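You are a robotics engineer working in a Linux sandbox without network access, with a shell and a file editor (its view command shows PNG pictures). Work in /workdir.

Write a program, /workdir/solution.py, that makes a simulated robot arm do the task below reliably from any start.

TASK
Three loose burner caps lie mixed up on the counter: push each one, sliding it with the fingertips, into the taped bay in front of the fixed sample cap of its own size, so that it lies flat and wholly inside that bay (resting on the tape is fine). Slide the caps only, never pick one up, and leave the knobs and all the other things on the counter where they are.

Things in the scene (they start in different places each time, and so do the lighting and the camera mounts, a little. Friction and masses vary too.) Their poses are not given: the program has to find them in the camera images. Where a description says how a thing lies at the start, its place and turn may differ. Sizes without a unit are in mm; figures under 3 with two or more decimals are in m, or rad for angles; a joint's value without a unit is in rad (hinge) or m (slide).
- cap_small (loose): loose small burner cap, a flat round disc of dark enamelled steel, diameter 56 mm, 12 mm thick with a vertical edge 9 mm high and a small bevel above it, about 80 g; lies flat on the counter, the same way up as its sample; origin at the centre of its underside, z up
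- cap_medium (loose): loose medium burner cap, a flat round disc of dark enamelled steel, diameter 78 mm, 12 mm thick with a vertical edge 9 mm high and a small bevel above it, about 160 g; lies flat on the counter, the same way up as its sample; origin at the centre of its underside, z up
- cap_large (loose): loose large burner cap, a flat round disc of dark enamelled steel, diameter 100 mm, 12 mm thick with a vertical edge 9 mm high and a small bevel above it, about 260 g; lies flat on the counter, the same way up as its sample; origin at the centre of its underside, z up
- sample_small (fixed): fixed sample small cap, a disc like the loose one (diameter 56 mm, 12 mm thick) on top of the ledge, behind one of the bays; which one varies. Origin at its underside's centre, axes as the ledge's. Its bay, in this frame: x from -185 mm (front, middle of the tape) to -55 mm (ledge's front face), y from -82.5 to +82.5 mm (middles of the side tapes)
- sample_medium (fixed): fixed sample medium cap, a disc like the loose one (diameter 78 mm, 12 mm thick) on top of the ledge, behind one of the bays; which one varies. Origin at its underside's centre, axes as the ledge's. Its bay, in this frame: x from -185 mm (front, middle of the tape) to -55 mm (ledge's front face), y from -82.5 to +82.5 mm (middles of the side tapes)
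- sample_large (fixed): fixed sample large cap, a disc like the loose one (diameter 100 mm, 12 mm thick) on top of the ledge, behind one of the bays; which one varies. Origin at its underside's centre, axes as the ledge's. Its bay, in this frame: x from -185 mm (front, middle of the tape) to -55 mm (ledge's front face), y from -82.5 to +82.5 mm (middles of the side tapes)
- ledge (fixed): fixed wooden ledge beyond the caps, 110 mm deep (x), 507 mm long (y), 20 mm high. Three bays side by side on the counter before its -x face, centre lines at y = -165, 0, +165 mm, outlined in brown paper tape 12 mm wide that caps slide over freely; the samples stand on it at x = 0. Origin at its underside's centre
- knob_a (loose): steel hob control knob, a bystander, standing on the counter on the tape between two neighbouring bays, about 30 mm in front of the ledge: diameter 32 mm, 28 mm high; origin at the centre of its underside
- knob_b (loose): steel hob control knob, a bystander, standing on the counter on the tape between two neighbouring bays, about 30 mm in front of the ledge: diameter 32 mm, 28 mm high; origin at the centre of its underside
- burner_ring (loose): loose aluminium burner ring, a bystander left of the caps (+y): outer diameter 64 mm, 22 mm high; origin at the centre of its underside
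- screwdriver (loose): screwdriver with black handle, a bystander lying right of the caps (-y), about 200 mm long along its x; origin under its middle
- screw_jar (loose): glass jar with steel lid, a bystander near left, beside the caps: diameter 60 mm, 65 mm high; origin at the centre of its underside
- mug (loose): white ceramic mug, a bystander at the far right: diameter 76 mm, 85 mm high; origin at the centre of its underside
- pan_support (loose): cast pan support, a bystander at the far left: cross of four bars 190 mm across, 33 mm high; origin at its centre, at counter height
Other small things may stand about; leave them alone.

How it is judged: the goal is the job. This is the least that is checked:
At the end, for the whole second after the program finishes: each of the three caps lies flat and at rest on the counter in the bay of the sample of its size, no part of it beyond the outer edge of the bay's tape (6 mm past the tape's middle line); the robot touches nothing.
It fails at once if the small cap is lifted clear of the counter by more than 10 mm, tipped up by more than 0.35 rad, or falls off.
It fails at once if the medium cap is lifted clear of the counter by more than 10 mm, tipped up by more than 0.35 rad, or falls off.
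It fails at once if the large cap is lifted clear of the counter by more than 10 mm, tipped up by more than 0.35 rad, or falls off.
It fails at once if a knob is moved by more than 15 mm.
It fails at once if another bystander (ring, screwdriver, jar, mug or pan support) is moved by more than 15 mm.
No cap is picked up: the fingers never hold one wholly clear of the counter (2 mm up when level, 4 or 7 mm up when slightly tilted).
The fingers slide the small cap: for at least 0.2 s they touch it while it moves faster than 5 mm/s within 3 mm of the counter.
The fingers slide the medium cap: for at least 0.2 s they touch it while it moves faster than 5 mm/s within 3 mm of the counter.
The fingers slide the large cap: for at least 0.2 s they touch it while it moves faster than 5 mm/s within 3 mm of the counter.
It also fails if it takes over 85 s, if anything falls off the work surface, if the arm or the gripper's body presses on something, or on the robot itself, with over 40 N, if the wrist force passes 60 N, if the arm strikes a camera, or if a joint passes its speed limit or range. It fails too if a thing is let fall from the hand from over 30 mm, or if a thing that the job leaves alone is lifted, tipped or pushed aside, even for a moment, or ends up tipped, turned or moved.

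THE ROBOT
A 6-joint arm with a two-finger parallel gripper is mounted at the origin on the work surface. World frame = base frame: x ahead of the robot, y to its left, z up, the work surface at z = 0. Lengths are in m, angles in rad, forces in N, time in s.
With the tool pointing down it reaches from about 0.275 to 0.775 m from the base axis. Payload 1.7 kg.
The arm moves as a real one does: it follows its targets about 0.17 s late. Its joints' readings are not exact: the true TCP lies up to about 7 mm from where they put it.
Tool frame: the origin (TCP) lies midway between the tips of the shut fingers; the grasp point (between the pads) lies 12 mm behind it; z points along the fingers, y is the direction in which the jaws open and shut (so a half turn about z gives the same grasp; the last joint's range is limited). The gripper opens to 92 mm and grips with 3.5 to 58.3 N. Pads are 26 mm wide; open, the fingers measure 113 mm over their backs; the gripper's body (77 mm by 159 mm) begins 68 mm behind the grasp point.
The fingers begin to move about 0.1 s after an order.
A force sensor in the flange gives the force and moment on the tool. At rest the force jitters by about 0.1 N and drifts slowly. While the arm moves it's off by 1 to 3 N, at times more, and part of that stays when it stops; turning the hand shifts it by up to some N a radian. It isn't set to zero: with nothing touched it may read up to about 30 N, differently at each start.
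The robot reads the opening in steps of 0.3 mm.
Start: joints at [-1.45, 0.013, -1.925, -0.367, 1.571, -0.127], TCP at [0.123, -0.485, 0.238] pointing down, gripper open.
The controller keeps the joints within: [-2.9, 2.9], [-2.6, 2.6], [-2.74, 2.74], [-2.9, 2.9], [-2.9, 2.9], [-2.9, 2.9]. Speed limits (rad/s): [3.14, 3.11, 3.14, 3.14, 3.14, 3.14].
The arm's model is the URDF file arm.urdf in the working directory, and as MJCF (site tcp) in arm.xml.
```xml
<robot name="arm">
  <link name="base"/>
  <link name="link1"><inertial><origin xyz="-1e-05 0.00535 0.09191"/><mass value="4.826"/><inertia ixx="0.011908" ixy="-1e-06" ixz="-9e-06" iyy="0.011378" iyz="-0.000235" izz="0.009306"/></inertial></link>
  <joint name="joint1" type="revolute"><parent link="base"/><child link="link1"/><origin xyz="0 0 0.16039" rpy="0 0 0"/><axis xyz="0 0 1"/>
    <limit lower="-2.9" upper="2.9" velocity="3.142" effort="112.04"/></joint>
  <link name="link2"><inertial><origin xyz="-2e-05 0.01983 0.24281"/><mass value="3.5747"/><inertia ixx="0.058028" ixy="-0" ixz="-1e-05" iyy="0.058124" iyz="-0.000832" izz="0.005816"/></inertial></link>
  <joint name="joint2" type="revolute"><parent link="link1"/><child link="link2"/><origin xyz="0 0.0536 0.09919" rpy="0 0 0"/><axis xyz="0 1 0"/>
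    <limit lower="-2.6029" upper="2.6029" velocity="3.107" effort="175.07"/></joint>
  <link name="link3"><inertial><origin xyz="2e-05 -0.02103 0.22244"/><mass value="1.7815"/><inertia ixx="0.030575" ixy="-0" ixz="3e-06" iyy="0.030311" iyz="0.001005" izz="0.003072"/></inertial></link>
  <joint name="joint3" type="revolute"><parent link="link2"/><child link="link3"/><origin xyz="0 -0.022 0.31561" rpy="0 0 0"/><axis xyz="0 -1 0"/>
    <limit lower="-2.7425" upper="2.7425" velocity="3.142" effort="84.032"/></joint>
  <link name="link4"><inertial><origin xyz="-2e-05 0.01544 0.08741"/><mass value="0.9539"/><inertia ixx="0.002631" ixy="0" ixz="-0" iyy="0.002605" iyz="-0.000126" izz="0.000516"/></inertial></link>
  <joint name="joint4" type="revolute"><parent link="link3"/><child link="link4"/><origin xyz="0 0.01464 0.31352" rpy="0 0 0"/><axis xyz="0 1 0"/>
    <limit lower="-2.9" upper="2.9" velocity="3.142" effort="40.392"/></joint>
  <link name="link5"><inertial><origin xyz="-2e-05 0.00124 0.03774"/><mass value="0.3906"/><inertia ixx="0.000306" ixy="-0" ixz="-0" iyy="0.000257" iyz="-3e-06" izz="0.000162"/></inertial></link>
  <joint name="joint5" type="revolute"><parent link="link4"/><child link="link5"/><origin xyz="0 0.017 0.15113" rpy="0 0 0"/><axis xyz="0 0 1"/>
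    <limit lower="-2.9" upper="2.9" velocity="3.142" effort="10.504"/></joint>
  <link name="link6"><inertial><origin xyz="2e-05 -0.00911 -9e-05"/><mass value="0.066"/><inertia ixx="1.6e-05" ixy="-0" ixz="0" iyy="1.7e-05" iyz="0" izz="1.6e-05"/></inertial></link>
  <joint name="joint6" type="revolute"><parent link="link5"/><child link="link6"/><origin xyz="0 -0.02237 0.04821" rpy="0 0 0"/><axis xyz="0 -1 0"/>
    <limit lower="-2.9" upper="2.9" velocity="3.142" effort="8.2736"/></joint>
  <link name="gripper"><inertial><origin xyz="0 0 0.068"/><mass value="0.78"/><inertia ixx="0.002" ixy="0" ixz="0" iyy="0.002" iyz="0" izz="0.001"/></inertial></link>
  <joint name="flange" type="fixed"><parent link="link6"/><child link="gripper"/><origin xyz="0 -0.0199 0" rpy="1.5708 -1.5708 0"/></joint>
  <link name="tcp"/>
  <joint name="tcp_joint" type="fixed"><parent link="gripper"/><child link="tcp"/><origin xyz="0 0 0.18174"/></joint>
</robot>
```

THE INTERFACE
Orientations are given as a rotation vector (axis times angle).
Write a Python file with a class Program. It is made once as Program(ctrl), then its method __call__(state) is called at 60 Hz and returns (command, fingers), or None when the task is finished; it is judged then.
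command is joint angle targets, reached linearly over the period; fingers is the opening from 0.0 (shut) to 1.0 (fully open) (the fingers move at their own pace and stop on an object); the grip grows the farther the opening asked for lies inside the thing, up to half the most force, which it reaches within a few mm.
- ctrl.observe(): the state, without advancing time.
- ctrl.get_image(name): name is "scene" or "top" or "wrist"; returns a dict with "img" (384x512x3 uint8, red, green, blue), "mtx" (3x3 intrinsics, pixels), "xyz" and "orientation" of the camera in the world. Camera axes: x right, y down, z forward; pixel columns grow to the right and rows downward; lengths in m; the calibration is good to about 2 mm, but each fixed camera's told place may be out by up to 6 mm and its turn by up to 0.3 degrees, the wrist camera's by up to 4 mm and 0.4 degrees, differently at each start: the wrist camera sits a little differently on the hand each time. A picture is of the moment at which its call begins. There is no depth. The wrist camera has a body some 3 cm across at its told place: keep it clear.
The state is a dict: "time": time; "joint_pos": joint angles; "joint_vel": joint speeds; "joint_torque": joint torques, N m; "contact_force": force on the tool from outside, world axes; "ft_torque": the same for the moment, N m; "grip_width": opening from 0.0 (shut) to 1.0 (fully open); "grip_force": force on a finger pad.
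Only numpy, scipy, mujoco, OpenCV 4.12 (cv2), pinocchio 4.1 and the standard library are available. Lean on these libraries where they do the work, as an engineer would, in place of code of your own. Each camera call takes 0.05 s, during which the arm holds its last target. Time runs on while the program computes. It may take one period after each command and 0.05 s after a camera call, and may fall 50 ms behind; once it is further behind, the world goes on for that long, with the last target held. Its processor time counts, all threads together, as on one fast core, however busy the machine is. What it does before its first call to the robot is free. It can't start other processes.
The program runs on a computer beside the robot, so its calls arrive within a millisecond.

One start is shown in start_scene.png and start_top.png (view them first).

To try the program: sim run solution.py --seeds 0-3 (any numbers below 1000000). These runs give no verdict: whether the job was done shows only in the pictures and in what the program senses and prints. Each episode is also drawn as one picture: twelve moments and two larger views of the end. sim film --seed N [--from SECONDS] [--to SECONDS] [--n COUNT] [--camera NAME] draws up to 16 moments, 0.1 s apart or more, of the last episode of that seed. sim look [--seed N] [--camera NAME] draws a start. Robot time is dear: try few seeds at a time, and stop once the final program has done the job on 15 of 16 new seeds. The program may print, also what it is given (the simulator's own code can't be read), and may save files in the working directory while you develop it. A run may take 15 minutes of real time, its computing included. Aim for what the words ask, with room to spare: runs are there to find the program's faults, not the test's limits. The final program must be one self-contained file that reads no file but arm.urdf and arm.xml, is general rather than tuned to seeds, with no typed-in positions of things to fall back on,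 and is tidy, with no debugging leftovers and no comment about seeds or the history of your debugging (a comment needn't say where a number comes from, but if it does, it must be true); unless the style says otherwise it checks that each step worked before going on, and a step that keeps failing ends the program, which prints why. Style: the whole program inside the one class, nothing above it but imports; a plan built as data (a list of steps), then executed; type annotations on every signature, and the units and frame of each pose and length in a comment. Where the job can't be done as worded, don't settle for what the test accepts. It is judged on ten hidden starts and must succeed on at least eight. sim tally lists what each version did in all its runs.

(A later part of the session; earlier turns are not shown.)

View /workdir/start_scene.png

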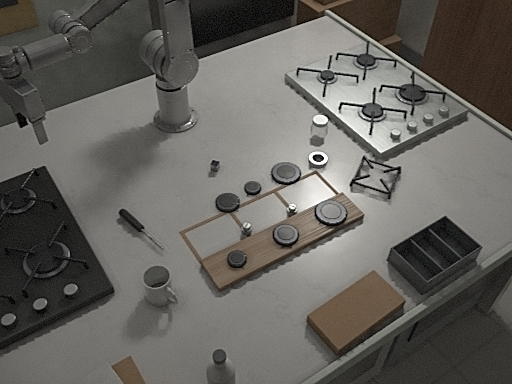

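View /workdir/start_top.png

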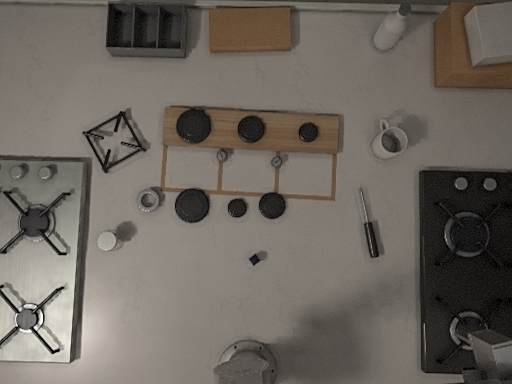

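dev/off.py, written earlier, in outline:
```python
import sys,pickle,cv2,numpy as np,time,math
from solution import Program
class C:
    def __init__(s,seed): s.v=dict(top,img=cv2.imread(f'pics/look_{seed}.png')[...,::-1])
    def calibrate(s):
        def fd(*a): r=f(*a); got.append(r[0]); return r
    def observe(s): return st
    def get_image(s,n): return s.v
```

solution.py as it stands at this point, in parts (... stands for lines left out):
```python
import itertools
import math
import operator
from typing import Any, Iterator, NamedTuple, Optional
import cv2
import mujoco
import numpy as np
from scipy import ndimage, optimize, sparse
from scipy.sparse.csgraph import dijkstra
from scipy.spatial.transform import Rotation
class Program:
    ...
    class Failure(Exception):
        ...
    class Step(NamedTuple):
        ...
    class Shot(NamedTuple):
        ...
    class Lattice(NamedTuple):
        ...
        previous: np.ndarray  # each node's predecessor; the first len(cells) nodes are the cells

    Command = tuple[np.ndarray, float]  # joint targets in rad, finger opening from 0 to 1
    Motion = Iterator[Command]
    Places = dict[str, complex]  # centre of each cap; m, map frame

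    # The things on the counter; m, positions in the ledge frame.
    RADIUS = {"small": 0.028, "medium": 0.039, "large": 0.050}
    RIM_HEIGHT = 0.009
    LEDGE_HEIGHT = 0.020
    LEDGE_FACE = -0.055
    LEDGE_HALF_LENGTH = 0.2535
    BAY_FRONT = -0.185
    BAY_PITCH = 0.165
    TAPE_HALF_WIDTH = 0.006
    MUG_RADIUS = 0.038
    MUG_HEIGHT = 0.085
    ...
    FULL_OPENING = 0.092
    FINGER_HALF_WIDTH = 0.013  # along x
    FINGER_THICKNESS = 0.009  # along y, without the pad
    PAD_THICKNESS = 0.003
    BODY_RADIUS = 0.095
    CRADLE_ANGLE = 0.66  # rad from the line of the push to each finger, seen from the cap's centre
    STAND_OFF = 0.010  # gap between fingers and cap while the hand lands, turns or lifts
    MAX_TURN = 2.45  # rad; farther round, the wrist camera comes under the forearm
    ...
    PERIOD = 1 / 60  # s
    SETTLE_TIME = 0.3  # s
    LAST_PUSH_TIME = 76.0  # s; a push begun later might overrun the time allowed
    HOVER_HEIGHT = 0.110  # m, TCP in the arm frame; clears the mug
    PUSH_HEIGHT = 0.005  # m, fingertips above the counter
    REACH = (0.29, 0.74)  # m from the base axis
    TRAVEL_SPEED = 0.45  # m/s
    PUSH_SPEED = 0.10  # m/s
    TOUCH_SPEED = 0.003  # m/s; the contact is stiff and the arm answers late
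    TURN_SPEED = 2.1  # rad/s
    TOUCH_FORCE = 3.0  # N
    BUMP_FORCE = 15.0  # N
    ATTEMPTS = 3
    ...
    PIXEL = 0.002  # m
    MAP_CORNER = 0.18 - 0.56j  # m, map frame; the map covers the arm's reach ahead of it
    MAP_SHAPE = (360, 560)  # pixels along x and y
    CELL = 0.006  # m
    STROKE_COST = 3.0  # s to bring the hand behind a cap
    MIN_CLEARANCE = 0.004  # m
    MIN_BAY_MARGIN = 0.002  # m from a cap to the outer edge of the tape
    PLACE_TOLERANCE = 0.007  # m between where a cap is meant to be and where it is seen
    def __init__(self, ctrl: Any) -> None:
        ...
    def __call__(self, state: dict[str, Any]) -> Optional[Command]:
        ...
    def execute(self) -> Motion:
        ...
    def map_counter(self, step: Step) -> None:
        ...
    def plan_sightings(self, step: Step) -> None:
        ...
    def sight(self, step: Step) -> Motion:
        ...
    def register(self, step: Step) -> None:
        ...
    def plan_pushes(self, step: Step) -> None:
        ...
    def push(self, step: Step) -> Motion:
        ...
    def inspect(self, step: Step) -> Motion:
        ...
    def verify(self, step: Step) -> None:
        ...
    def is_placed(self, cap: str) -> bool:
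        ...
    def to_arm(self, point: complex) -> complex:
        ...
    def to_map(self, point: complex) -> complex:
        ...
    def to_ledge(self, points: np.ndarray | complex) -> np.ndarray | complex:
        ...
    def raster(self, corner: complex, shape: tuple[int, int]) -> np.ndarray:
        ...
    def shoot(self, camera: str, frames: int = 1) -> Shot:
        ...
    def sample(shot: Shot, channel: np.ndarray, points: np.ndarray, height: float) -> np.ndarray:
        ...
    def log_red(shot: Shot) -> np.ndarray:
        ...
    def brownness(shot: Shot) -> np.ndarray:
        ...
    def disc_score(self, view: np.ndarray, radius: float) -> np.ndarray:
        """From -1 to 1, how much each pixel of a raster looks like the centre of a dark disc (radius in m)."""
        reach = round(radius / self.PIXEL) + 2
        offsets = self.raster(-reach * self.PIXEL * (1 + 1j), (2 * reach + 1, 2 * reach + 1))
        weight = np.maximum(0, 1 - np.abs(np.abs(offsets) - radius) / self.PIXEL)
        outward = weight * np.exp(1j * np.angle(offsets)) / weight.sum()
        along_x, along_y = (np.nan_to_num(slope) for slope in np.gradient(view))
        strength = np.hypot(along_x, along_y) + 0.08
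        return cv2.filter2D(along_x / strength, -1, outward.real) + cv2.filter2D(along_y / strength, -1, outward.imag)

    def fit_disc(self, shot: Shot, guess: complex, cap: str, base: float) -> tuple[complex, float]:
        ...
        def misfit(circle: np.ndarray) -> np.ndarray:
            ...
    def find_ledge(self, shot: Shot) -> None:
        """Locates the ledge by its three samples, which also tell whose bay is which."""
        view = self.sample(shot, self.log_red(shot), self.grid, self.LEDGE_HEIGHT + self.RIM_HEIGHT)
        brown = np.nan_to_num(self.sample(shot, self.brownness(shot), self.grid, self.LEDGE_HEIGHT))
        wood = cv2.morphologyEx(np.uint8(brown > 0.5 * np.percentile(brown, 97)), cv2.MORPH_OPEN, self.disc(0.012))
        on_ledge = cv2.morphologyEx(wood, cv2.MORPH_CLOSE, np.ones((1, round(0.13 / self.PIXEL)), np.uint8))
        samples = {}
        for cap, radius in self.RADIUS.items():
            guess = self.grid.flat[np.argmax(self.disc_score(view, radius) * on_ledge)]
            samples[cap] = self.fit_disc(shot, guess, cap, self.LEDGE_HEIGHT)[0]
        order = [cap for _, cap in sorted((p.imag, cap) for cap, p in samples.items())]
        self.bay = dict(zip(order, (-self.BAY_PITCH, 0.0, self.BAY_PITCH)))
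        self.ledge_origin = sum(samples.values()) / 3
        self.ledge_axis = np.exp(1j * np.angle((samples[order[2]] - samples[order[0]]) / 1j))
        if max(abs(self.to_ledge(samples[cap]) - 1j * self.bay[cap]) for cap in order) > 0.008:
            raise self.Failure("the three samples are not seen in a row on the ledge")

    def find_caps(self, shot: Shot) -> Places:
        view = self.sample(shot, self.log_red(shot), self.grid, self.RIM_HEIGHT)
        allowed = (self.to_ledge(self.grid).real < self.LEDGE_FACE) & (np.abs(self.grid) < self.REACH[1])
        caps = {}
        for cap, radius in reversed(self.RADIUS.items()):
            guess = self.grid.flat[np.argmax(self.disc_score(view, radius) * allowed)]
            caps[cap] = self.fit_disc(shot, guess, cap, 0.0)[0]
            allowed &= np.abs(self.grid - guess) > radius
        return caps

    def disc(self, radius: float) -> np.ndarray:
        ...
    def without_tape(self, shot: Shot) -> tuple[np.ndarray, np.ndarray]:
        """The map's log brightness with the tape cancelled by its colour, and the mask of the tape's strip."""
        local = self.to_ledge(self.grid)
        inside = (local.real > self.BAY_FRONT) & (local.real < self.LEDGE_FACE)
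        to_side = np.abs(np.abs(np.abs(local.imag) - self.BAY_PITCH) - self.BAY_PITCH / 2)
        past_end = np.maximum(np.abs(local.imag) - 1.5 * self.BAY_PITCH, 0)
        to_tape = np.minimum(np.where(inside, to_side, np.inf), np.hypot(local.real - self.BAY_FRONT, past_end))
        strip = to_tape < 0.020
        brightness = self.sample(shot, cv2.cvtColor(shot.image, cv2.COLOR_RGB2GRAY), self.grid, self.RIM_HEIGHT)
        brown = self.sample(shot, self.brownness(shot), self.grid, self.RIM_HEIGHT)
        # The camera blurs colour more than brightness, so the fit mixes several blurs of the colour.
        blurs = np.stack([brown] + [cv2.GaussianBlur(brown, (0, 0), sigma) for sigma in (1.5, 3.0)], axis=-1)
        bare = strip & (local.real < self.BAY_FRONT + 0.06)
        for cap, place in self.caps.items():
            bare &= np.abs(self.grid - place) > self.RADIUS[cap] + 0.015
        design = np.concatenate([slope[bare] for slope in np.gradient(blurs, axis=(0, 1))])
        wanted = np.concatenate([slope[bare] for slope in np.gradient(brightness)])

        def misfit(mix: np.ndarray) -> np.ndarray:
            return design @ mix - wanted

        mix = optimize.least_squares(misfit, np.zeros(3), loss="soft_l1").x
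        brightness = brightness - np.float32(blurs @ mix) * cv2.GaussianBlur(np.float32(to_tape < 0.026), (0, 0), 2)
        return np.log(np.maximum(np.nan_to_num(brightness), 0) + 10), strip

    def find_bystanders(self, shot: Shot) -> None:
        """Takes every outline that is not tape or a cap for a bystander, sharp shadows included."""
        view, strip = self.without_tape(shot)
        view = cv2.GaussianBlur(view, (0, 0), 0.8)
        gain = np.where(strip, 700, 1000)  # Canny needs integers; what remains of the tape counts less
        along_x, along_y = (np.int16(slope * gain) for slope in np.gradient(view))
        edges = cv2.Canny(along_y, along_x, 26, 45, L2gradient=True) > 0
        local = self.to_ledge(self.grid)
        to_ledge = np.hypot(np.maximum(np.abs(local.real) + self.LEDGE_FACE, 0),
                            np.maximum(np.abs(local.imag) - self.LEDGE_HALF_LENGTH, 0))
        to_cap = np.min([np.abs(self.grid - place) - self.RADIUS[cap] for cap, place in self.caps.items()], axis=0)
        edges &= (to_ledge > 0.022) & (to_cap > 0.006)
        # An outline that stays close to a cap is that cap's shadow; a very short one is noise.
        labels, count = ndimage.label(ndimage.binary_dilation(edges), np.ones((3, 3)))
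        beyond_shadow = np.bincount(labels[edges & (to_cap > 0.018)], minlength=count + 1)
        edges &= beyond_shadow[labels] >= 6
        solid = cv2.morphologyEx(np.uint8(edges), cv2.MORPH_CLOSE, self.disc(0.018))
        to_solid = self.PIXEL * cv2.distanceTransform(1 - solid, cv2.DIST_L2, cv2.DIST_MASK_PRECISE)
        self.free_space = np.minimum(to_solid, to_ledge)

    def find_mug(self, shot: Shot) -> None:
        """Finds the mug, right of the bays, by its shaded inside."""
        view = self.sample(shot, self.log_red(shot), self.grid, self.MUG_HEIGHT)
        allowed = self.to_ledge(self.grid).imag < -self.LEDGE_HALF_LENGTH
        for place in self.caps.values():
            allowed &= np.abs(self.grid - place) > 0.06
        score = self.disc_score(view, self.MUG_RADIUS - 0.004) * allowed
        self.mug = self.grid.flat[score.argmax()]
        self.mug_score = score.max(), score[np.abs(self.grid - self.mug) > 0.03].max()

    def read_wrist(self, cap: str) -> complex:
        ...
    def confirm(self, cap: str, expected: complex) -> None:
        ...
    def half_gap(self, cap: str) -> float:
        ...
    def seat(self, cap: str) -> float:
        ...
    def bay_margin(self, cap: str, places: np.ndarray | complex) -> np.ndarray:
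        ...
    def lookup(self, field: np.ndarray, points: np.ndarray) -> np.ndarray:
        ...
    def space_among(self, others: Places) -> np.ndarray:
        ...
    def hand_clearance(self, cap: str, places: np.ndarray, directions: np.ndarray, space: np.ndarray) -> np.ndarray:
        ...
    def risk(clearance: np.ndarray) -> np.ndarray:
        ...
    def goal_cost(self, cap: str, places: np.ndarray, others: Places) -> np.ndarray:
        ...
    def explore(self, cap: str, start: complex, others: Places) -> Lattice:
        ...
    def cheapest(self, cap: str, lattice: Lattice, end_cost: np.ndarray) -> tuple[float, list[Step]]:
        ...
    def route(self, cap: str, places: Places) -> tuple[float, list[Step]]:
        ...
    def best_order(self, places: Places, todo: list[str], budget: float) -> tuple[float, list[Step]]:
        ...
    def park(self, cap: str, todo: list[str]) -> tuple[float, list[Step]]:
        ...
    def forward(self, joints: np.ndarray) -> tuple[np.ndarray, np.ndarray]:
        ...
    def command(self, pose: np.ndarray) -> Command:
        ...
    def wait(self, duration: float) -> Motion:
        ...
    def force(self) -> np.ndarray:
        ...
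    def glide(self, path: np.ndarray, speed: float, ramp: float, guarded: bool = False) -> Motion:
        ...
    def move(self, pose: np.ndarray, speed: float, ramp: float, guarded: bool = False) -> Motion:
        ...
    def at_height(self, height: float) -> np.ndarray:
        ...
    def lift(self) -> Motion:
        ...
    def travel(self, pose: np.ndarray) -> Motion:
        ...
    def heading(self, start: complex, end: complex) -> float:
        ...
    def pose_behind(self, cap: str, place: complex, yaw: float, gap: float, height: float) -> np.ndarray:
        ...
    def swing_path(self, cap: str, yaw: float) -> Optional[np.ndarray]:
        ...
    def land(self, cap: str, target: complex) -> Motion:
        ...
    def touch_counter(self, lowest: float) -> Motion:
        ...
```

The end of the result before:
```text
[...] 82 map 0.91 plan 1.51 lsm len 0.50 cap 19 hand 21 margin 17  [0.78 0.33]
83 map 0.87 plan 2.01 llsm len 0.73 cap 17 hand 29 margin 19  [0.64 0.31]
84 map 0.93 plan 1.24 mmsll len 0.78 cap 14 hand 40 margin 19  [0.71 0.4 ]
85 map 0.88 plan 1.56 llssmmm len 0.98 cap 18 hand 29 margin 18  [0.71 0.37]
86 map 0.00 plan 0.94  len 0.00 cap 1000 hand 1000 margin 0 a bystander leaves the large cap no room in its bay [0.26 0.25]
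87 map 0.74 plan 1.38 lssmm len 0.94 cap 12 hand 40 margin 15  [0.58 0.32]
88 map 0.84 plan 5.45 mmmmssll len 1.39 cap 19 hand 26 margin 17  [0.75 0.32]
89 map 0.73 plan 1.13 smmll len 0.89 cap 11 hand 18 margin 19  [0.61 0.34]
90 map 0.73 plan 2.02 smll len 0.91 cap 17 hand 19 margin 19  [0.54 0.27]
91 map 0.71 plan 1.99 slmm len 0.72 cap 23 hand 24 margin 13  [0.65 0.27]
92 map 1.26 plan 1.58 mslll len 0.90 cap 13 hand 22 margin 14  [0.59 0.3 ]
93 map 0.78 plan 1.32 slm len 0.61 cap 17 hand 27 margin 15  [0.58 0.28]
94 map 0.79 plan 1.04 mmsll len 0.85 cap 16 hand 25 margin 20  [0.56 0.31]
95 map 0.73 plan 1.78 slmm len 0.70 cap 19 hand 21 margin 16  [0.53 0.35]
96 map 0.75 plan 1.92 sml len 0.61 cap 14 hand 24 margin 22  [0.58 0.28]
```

```bash
cd /workdir; python3 dev/off.py '[2,86,21,16,11,51,62,88,27,13,4,5]' >/dev/null; python3 -c "
import cv2,numpy as np
a=cv2.imread('dev/o2.png'); t=[a[i*280:i*280+280,j*500:j*500+500] for i in range(3) for j in range(4)]
cv2.imwrite('m.png',cv2.resize(np.vstack([np.hstack(t[i:i+3]) for i in (0,3,6,9)]),None,fx=1.35,fy=1.35))"
```

View /workdir/m.png

View /workdir/dev/o49.png

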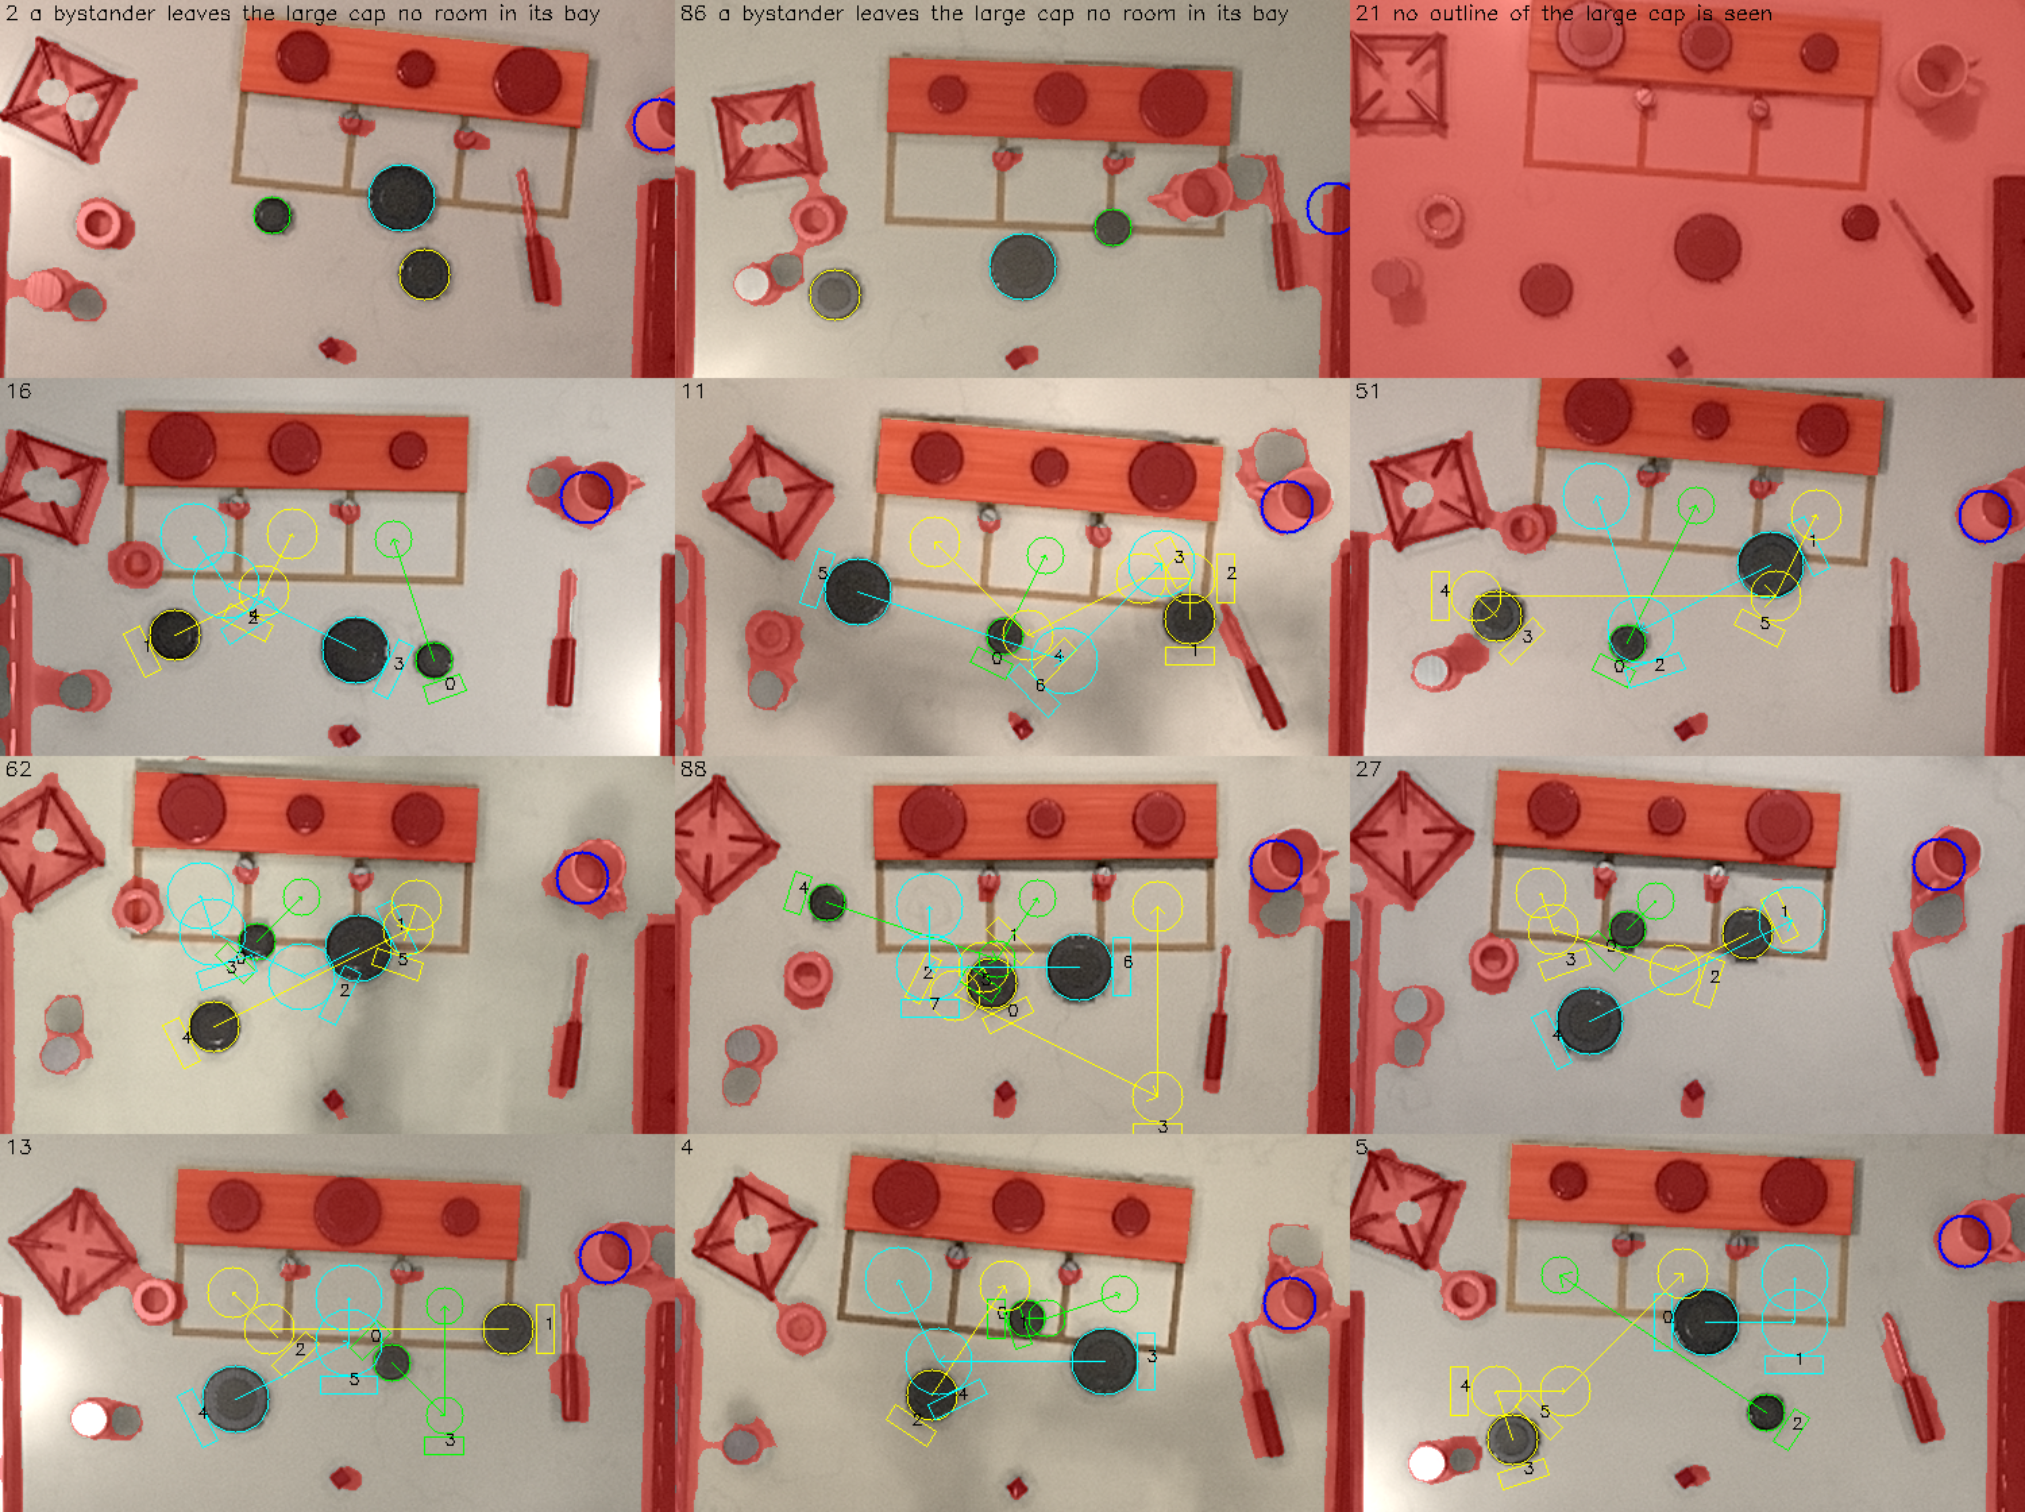

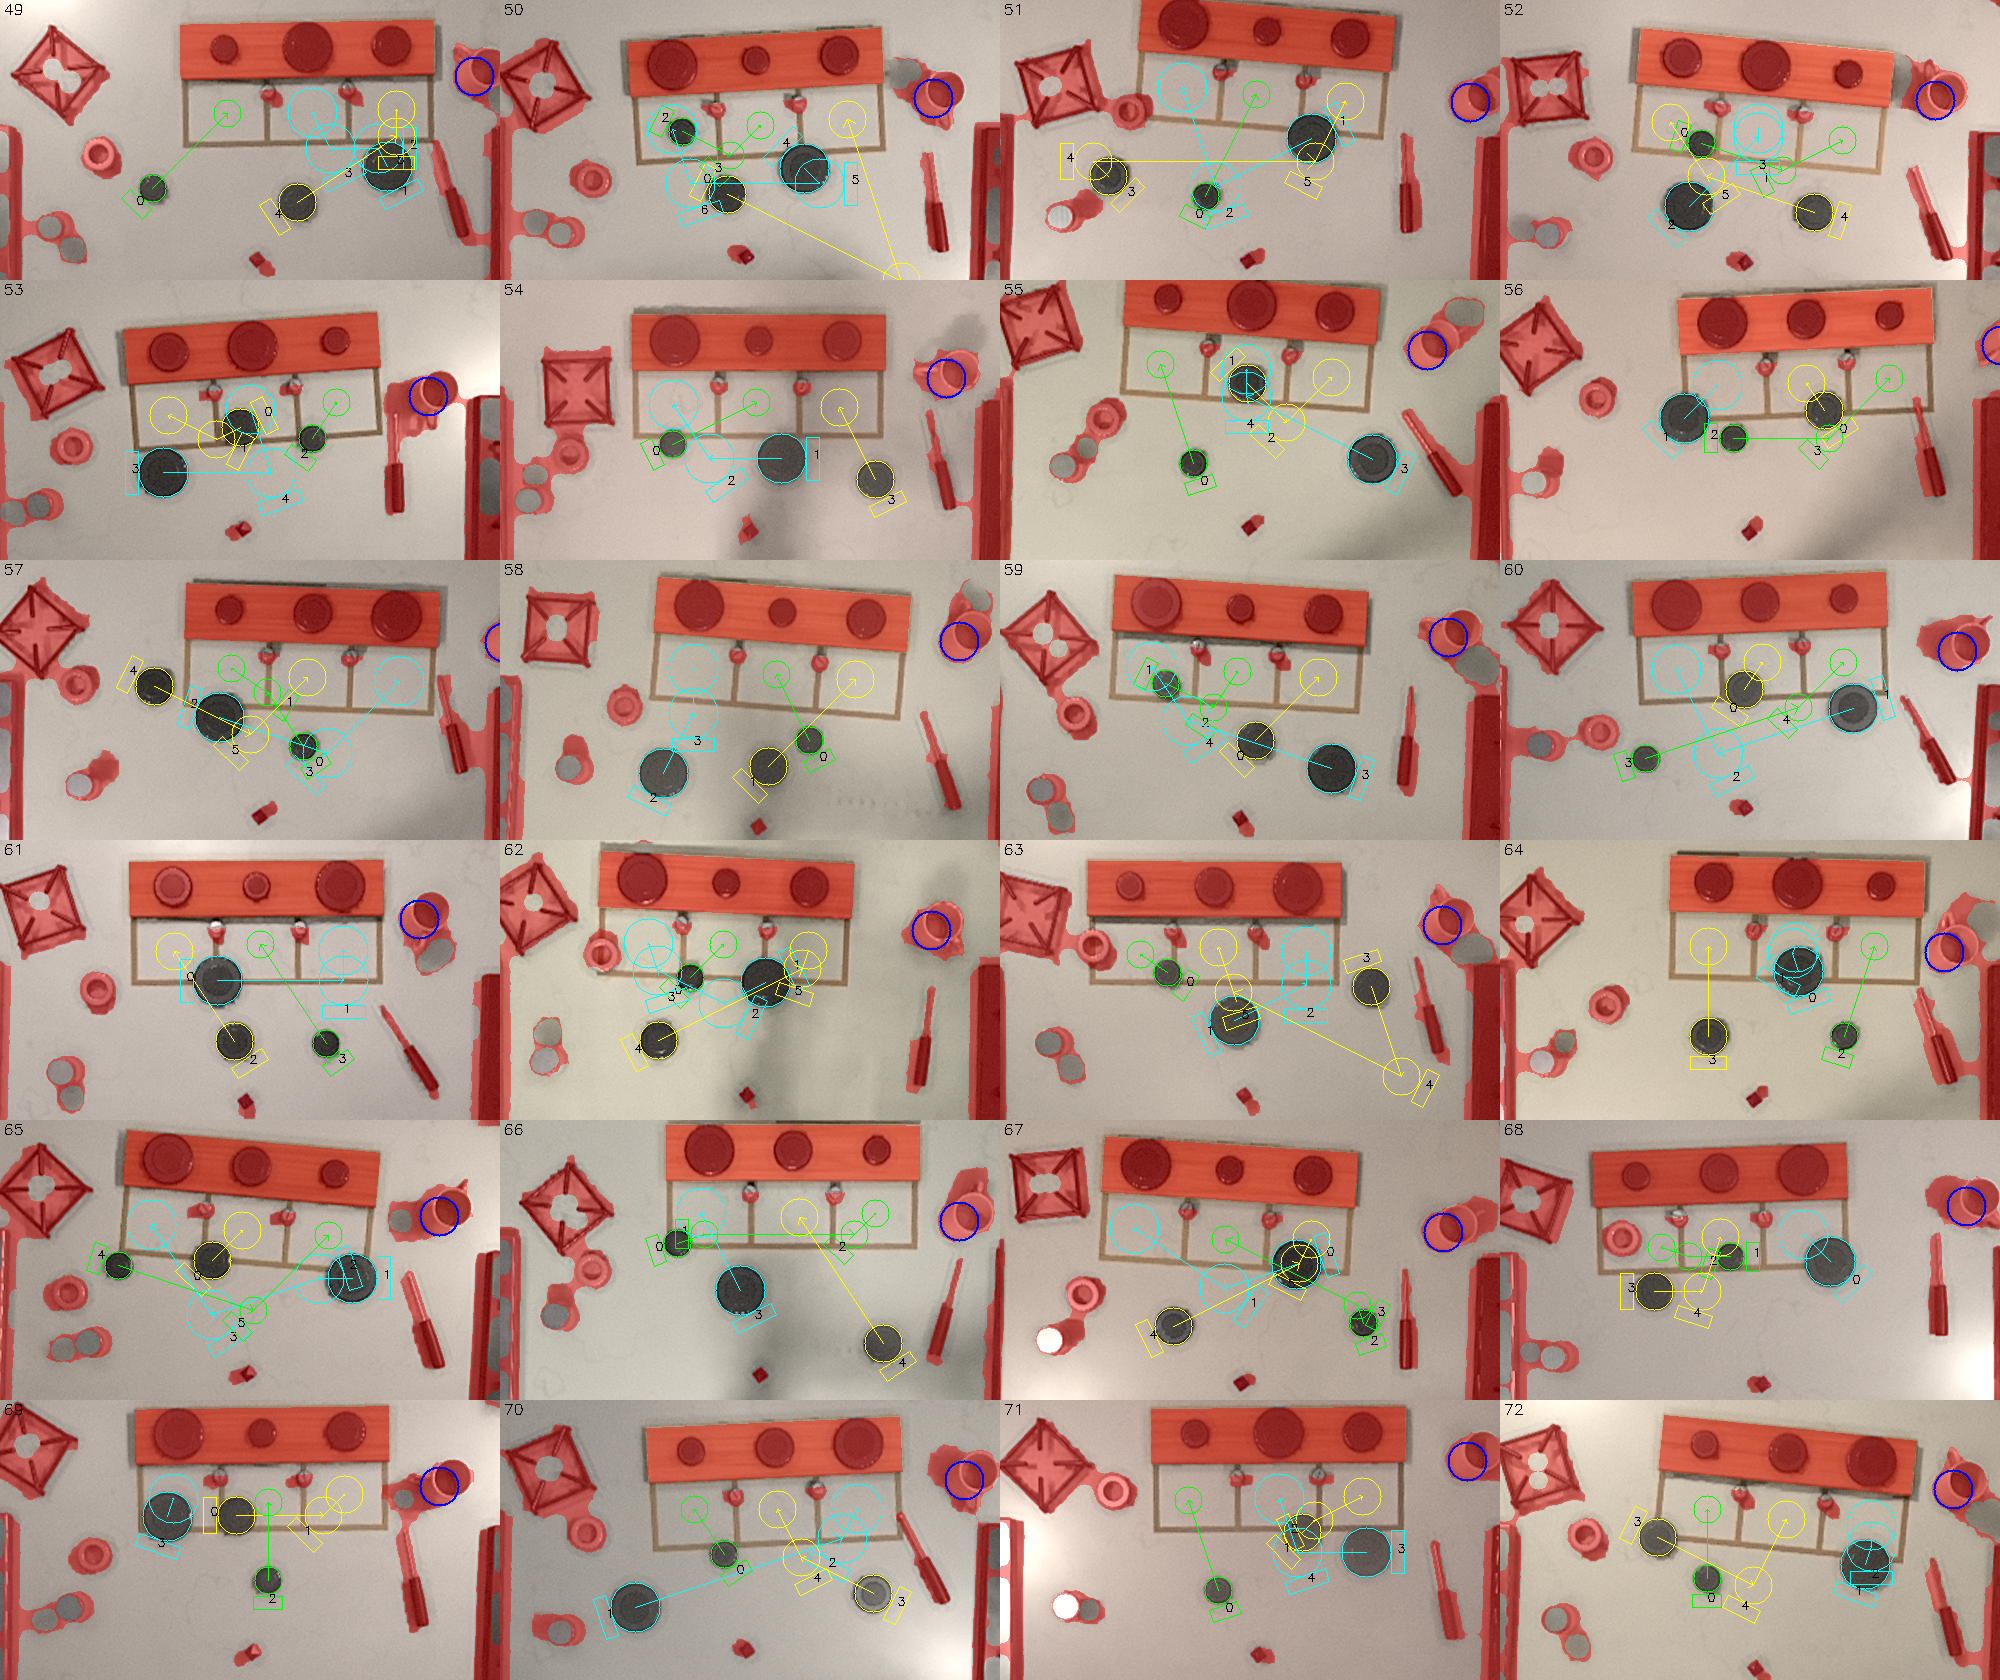

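```bash
cd /workdir; cat > dev/t3.py <<'E'
import sys; sys.path.insert(0,'dev')
from off import *
ims=[]
for seed in list(range(49,96))+[21]:
    c=C(seed).calibrate(); p=Program(c); sh=p.shoot('top')
    try: p.map_counter(None)
    except Program.Failure:
        ims.append(cv2.resize(cv2.imread('pics/look_21.png')[85:135,160:260],(480,120),interpolation=cv2.INTER_CUBIC)); continue
    X,Y=np.meshgrid(np.arange(-.04,-.13,-.00075)[:120],np.r_[np.arange(.1725,-.1875,-.00075)][:480],indexing='ij')
    P=p.ledge_origin+p.ledge_axis*(X+1j*Y)
    im=np.clip(np.dstack([p.sample(sh,np.ascontiguousarray(sh.image[...,k]),P,.009) for k in (2,1,0)])*1.5,0,255).astype(np.uint8)
    m=(p.lookup(p.free_space,P)<.001).astype(np.uint8); cv2.drawContours(im,cv2.findContours(m,cv2.RETR_LIST,1)[0],-1,(0,0,255),1)
    ims.append(im)
cv2.imwrite('m.png',np.vstack([np.hstack(ims[i:i+4]) for i in range(0,48,4)]))
E
python3 dev/t3.py
```

View /workdir/m.png

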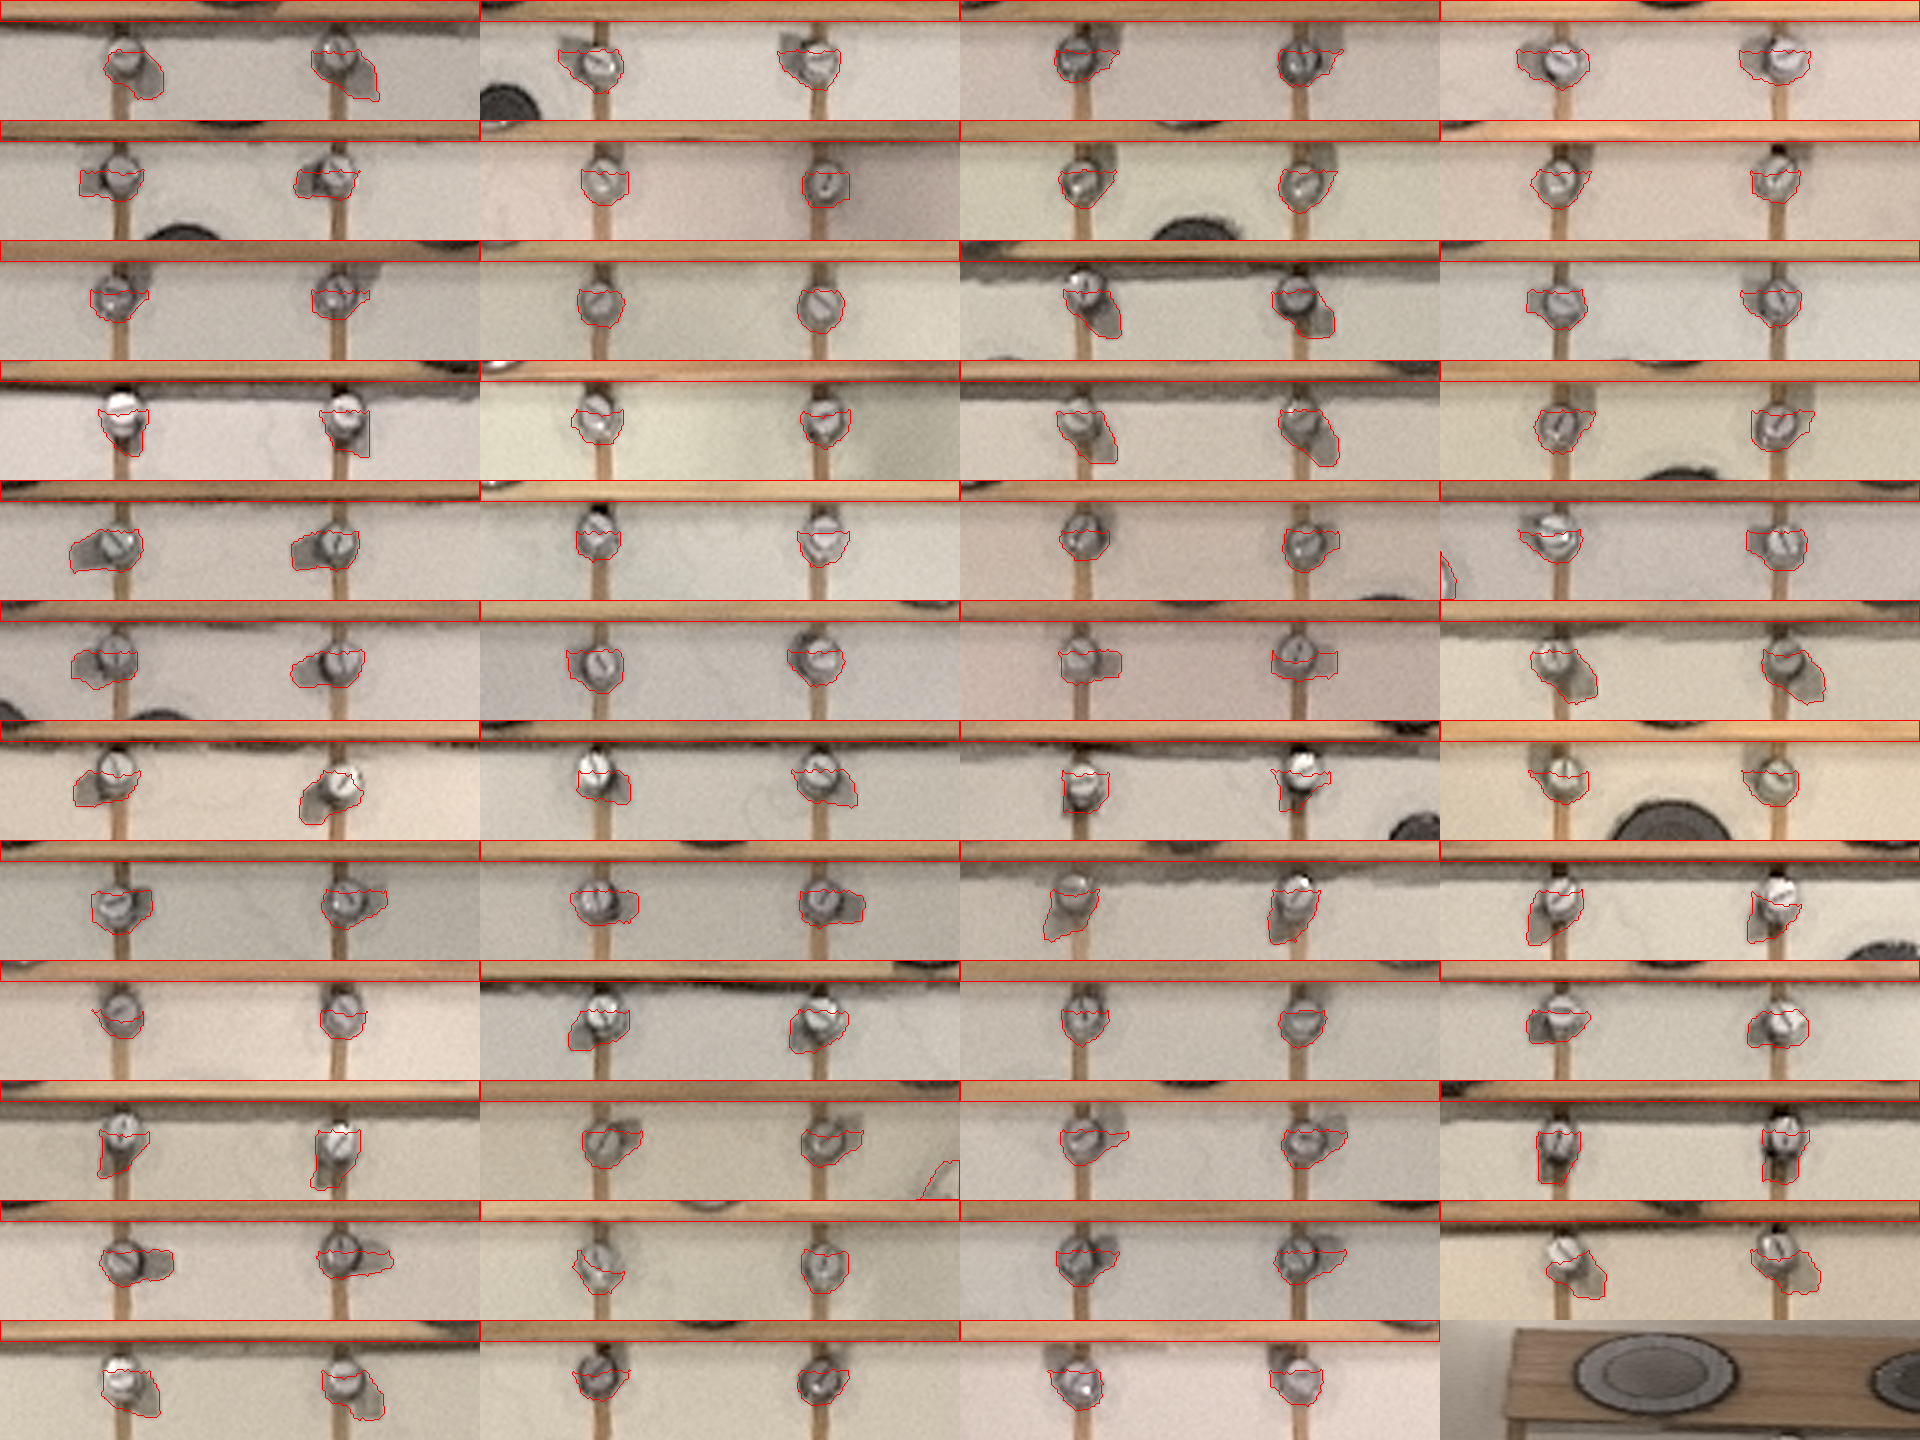

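```bash
cd /workdir; cat > dev/t4.py <<'E'
import sys; sys.path.insert(0,'dev')
from off import *
res={}
for seed in range(1,97):
    c=C(seed).calibrate(); p=Program(c); sh=p.shoot('top')
    for name,k,dr in (('plain',1,0),('er3',3,.002),('er3b',3,.003),('er5',5,.004)):
        # identity margins: best score vs best score elsewhere
        v=p.sample(sh,p.log_red(sh),p.grid,.009); v2=p.sample(sh,p.log_red(sh),p.grid,.029)
        e=lambda a:cv2.erode(np.nan_to_num(a,nan=5),p.disc((k-1)/2*.002)) if k>1 else a
        brown = np.nan_to_num(p.sample(sh, p.brownness(sh), p.grid, .02))
        wood = cv2.morphologyEx(np.uint8(brown > 0.5 * np.percentile(brown, 97)), cv2.MORPH_OPEN, p.disc(0.012))
        on = cv2.morphologyEx(wood, cv2.MORPH_CLOSE, np.ones((1, 65), np.uint8))
        for cap,r in p.RADIUS.items():
            for tag,vv,m in (('s',v2,on),('c',v,(1-on)*(np.abs(p.grid)<.74))):
                s=p.disc_score(e(vv),r+dr)*m; g=p.grid.flat[s.argmax()]
                res.setdefault((name,tag),[]).append((round(float(s.max()-s[np.abs(p.grid-g)>.012].max()),2),round(float(s.max()),2),seed,cap))
for k,v in res.items(): print(k,sorted(v)[:5])
E
OMP_NUM_THREADS=1 python3 dev/t4.py
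```

```text
('plain', 's') [(0.0, 0.33, 21, 'large'), (0.26, 0.59, 59, 'large'), (0.27, 0.69, 14, 'small'), (0.29, 0.59, 34, 'large'), (0.29, 0.59, 54, 'large')]
('plain', 'c') [(0.18, 0.75, 63, 'small'), (0.19, 0.74, 72, 'small'), (0.25, 0.71, 59, 'small'), (0.26, 0.74, 69, 'small'), (0.26, 0.76, 60, 'small')]
('er3', 's') [(0.29, 0.61, 21, 'large'), (0.29, 0.66, 42, 'small'), (0.3, 0.76, 29, 'small'), (0.33, 0.66, 63, 'large'), (0.35, 0.67, 59, 'large')]
('er3', 'c') [(0.14, 0.74, 63, 'small'), (0.17, 0.74, 72, 'small'), (0.18, 0.72, 59, 'small'), (0.22, 0.77, 81, 'small'), (0.23, 0.73, 35, 'small')]
('er3b', 's') [(0.14, 0.75, 29, 'small'), (0.29, 0.76, 22, 'small'), (0.32, 0.68, 63, 'medium'), (0.32, 0.74, 46, 'medium'), (0.33, 0.63, 63, 'large')]
('er3b', 'c') [(0.11, 0.67, 63, 'small'), (0.13, 0.67, 72, 'small'), (0.13, 0.68, 59, 'small'), (0.15, 0.72, 29, 'small'), (0.16, 0.69, 81, 'small')]
('er5', 's') [(0.26, 0.67, 42, 'small'), (0.29, 0.61, 21, 'large'), (0.31, 0.76, 29, 'small'), (0.34, 0.67, 63, 'large'), (0.35, 0.67, 59, 'large')]
('er5', 'c') [(0.17, 0.75, 63, 'small'), (0.2, 0.73, 59, 'small'), (0.2, 0.75, 72, 'small'), (0.23, 0.78, 81, 'small'), (0.25, 0.74, 86, 'small')]
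```

```bash
cd /workdir; python3 - <<'E'
s=open('solution.py').read()
def rep(a,b):
    global s
    assert s.count(a)==1,a
    s=s.replace(a,b)
rep('''        reach = round(radius / self.PIXEL) + 2
''','''        # Under glare only a thin rim of a cap stays dark; erosion widens it, and the disc with it.
        view = cv2.erode(np.nan_to_num(view, nan=np.nanmedian(view)), self.disc(2 * self.PIXEL))
        radius += 2 * self.PIXEL
        reach = round(radius / self.PIXEL) + 2
''')
rep("(np.nan_to_num(slope) for slope in np.gradient(view))","np.gradient(view)")
rep("np.hypot(along_x, along_y) + 0.08","np.hypot(along_x, along_y) + 0.12")
rep('''            samples[cap] = self.fit_disc(shot, guess, cap, self.LEDGE_HEIGHT)[0]
''','''            samples[cap] = self.fit_disc(shot, guess, cap, self.LEDGE_HEIGHT)[0]
            on_ledge *= np.abs(self.grid - guess) > radius
''')
rep('''        for cap, radius in self.RADIUS.items():
            guess = self.grid.flat[np.argmax(self.disc_score(view, radius) * on_ledge)]''','''        for cap, radius in self.RADIUS.items():
            guess = self.grid.flat[np.argmax(self.disc_score(view, radius) * on_ledge)]''')
rep('RADIUS = {"small": 0.028, "medium": 0.039, "large": 0.050}','RADIUS = {"large": 0.050, "medium": 0.039, "small": 0.028}  # largest first, as they are searched for')
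rep("reversed(self.RADIUS.items())","self.RADIUS.items()")
rep('''"""Finds the mug, right of the bays, by its shaded inside."""''','''"""Finds the mug, on the right, by its shaded inside."""''')
rep('''        allowed = self.to_ledge(self.grid).imag < -self.LEDGE_HALF_LENGTH
''','''        local = self.to_ledge(self.grid)
        allowed = (local.imag < -self.LEDGE_HALF_LENGTH) | ((local.imag < 0) & (local.real < self.LEDGE_FACE - 0.03))
''')
open('solution.py','w').write(s)
E
cat > dev/t4.py <<'E'
import sys; sys.path.insert(0,'dev')
from off import *
res=[];mug=[]
for seed in range(1,97):
    c=C(seed).calibrate(); p=Program(c); sh=p.shoot('top'); p.find_ledge(sh); p.caps=p.find_caps(sh); p.find_mug(sh); mug.append((round(float(p.mug_score[0]-p.mug_score[1]),2),round(float(p.mug_score[0]),2),seed))
    v=p.sample(sh,p.log_red(sh),p.grid,.009)
    m=(p.to_ledge(p.grid).real<-.055)&(np.abs(p.grid)<.74)
    for cap,r in p.RADIUS.items():
        s=p.disc_score(v,r)*m; g=p.grid.flat[s.argmax()]; m&=np.abs(p.grid-g)>r
        res.append((round(float(s.max()-(s*m).max()),2),round(float(s.max()),2),seed,cap))
print(sorted(res)[:6]); print(sorted(mug)[:6])
E
OMP_NUM_THREADS=1 python3 dev/t4.py; cat solution.py dev/tail.py > dev/dbg.py; sim run dev/dbg.py --seeds 11,16,88 
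```

```text
[(0.19, 0.67, 63, 'small'), (0.21, 0.65, 59, 'small'), (0.22, 0.67, 72, 'small'), (0.24, 0.7, 81, 'small'), (0.26, 0.67, 86, 'small'), (0.27, 0.69, 13, 'small')]
[(0.0, 0.27, 77), (0.0, 0.29, 66), (0.0, 0.31, 6), (0.0, 0.34, 87), (0.0, 0.38, 19), (0.01, 0.25, 90)]
seed 11: ran (62.67 s, 6.12 s of it while the program computed)
  peaks (forces smoothed over 0.04 s; joint_speed as a share of its limit): {'wrist_N': 12.88, 'joint_speed': 0.66}
  printed:
    t=6.8 gain 0.9898+0.0018j shift@.5 1.1+3.0j bias -2.7-0.7j res [0.1 0.4 0.7 0.5]
    plan smmmll 5.2s
      t=13.1 small z=110 yaw -0.46 err(tool) -0.8-0.6j
      floor -2.4 r=0.40
      t=21.9 small z=3 yaw -0.46 err(tool) -0.2+0.8j
      t=23.6 medium z=110 yaw 0.00 err(tool) 0.0-0.0j
      floor -2.8 r=0.48
      t=28.8 medium z=2 yaw 0.00 err(tool) -0.3+0.4j
      t=30.9 medium z=110 yaw 1.89 err(tool) -0.8-0.1j
      floor -3.4 r=0.61
      t=38.4 medium z=2 yaw 1.89 err(tool) -0.1+0.5j
      t=43.2 medium z=2 yaw 0.79 err(tool) -0.3+0.6j
      t=45.7 large z=110 yaw -1.89 err(tool) -0.3+0.7j
      floor -3.3 r=0.60
      t=54.1 large z=2 yaw -1.89 err(tool) -0.0+0.3j
      t=59.1 large z=2 yaw -0.46 err(tool) -0.0-0.0j
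    margins {'large': (15.9, (-125-5j)), 'medium': (26.6, (-125+11j)), 'small': (34.8, (-128-6j))}
    Done: each cap lies in the bay of its sample.
    log 06a080
seed 16: ran (51.7 s, 6.7 s of it while the program computed)
  peaks (forces smoothed over 0.04 s; joint_speed as a share of its limit): {'wrist_N': 14.56, 'joint_speed': 0.67}
  printed:
    t=6.7 gain 0.9882+0.0029j shift@.5 -2.8+7.5j bias -2.1+1.5j res [0.1 0.2 0.1 0.3]
    plan smmll 5.8s
      t=14.0 small z=110 yaw 0.32 err(tool) -0.1+0.1j
      floor -2.3 r=0.40
      t=23.3 small z=3 yaw 0.32 err(tool) -0.0+0.6j
      t=25.4 medium z=110 yaw -1.10 err(tool) 0.7-0.1j
      floor -2.9 r=0.52
      t=31.8 medium z=2 yaw -1.10 err(tool) 0.4-0.1j
      t=35.2 medium z=2 yaw -0.46 err(tool) 0.2+0.1j
      t=37.3 large z=110 yaw 1.11 err(tool) 0.2+0.2j
      floor -2.2 r=0.40
      t=43.9 large z=3 yaw 1.11 err(tool) 0.1+0.4j
      t=47.2 large z=3 yaw 0.59 err(tool) -0.2-0.5j
    margins {'large': (7.9, (-133-18j)), 'medium': (28.7, (-123+3j)), 'small': (35.7, (-127+18j))}
    Done: each cap lies in the bay of its sample.
    log 9ff873
seed 88: ran (66.55 s, 5.23 s of it while the program computed)
  peaks (forces smoothed over 0.04 s; joint_speed as a share of its limit): {'wrist_N': 10.96, 'joint_speed': 0.68}
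  printed:
    t=7.0 gain 0.9930+0.0002j shift@.5 -12.2+0.1j bias 1.7+0.8j res [0.1 0.3 0.4 0.2]
    plan mmmssll 4.4s
      t=13.0 medium z=110 yaw 1.89 err(tool) -0.5-0.4j
      floor -2.7 r=0.48
      t=21.1 medium z=2 yaw 1.90 err(tool) 0.0+0.1j
      t=28.7 medium z=2 yaw -2.03 err(tool) 0.1-0.2j
      t=34.9 medium z=2 yaw 0.00 err(tool) -0.4+0.2j
      t=37.3 small z=110 yaw -1.89 err(tool) -1.1+2.0j
      floor -3.7 r=0.66
      t=44.8 small z=1 yaw -1.90 err(tool) 0.2-0.3j
      t=48.8 small z=1 yaw -0.78 err(tool) -0.4-0.3j
      t=51.3 large z=110 yaw 1.89 err(tool) -0.3-0.8j
      floor -3.0 r=0.54
      t=57.6 large z=2 yaw 1.90 err(tool) 1.0+0.0j
      t=62.3 large z=2 yaw 0.32 err(tool) 0.4+0.1j
    margins {'large': (16.9, (-124+10j)), 'medium': (23.7, (-128-4j)), 'small': (45.0, (-118+1j))}
    Done: each cap lies in the bay of its sample.
    log de0f1f
seed 11 drawn, picture: /workdir/pics/film_5_11.png
seed 16 drawn, picture: /workdir/pics/film_5_16.png
seed 88 drawn, picture: /workdir/pics/film_5_88.png
3 run
```

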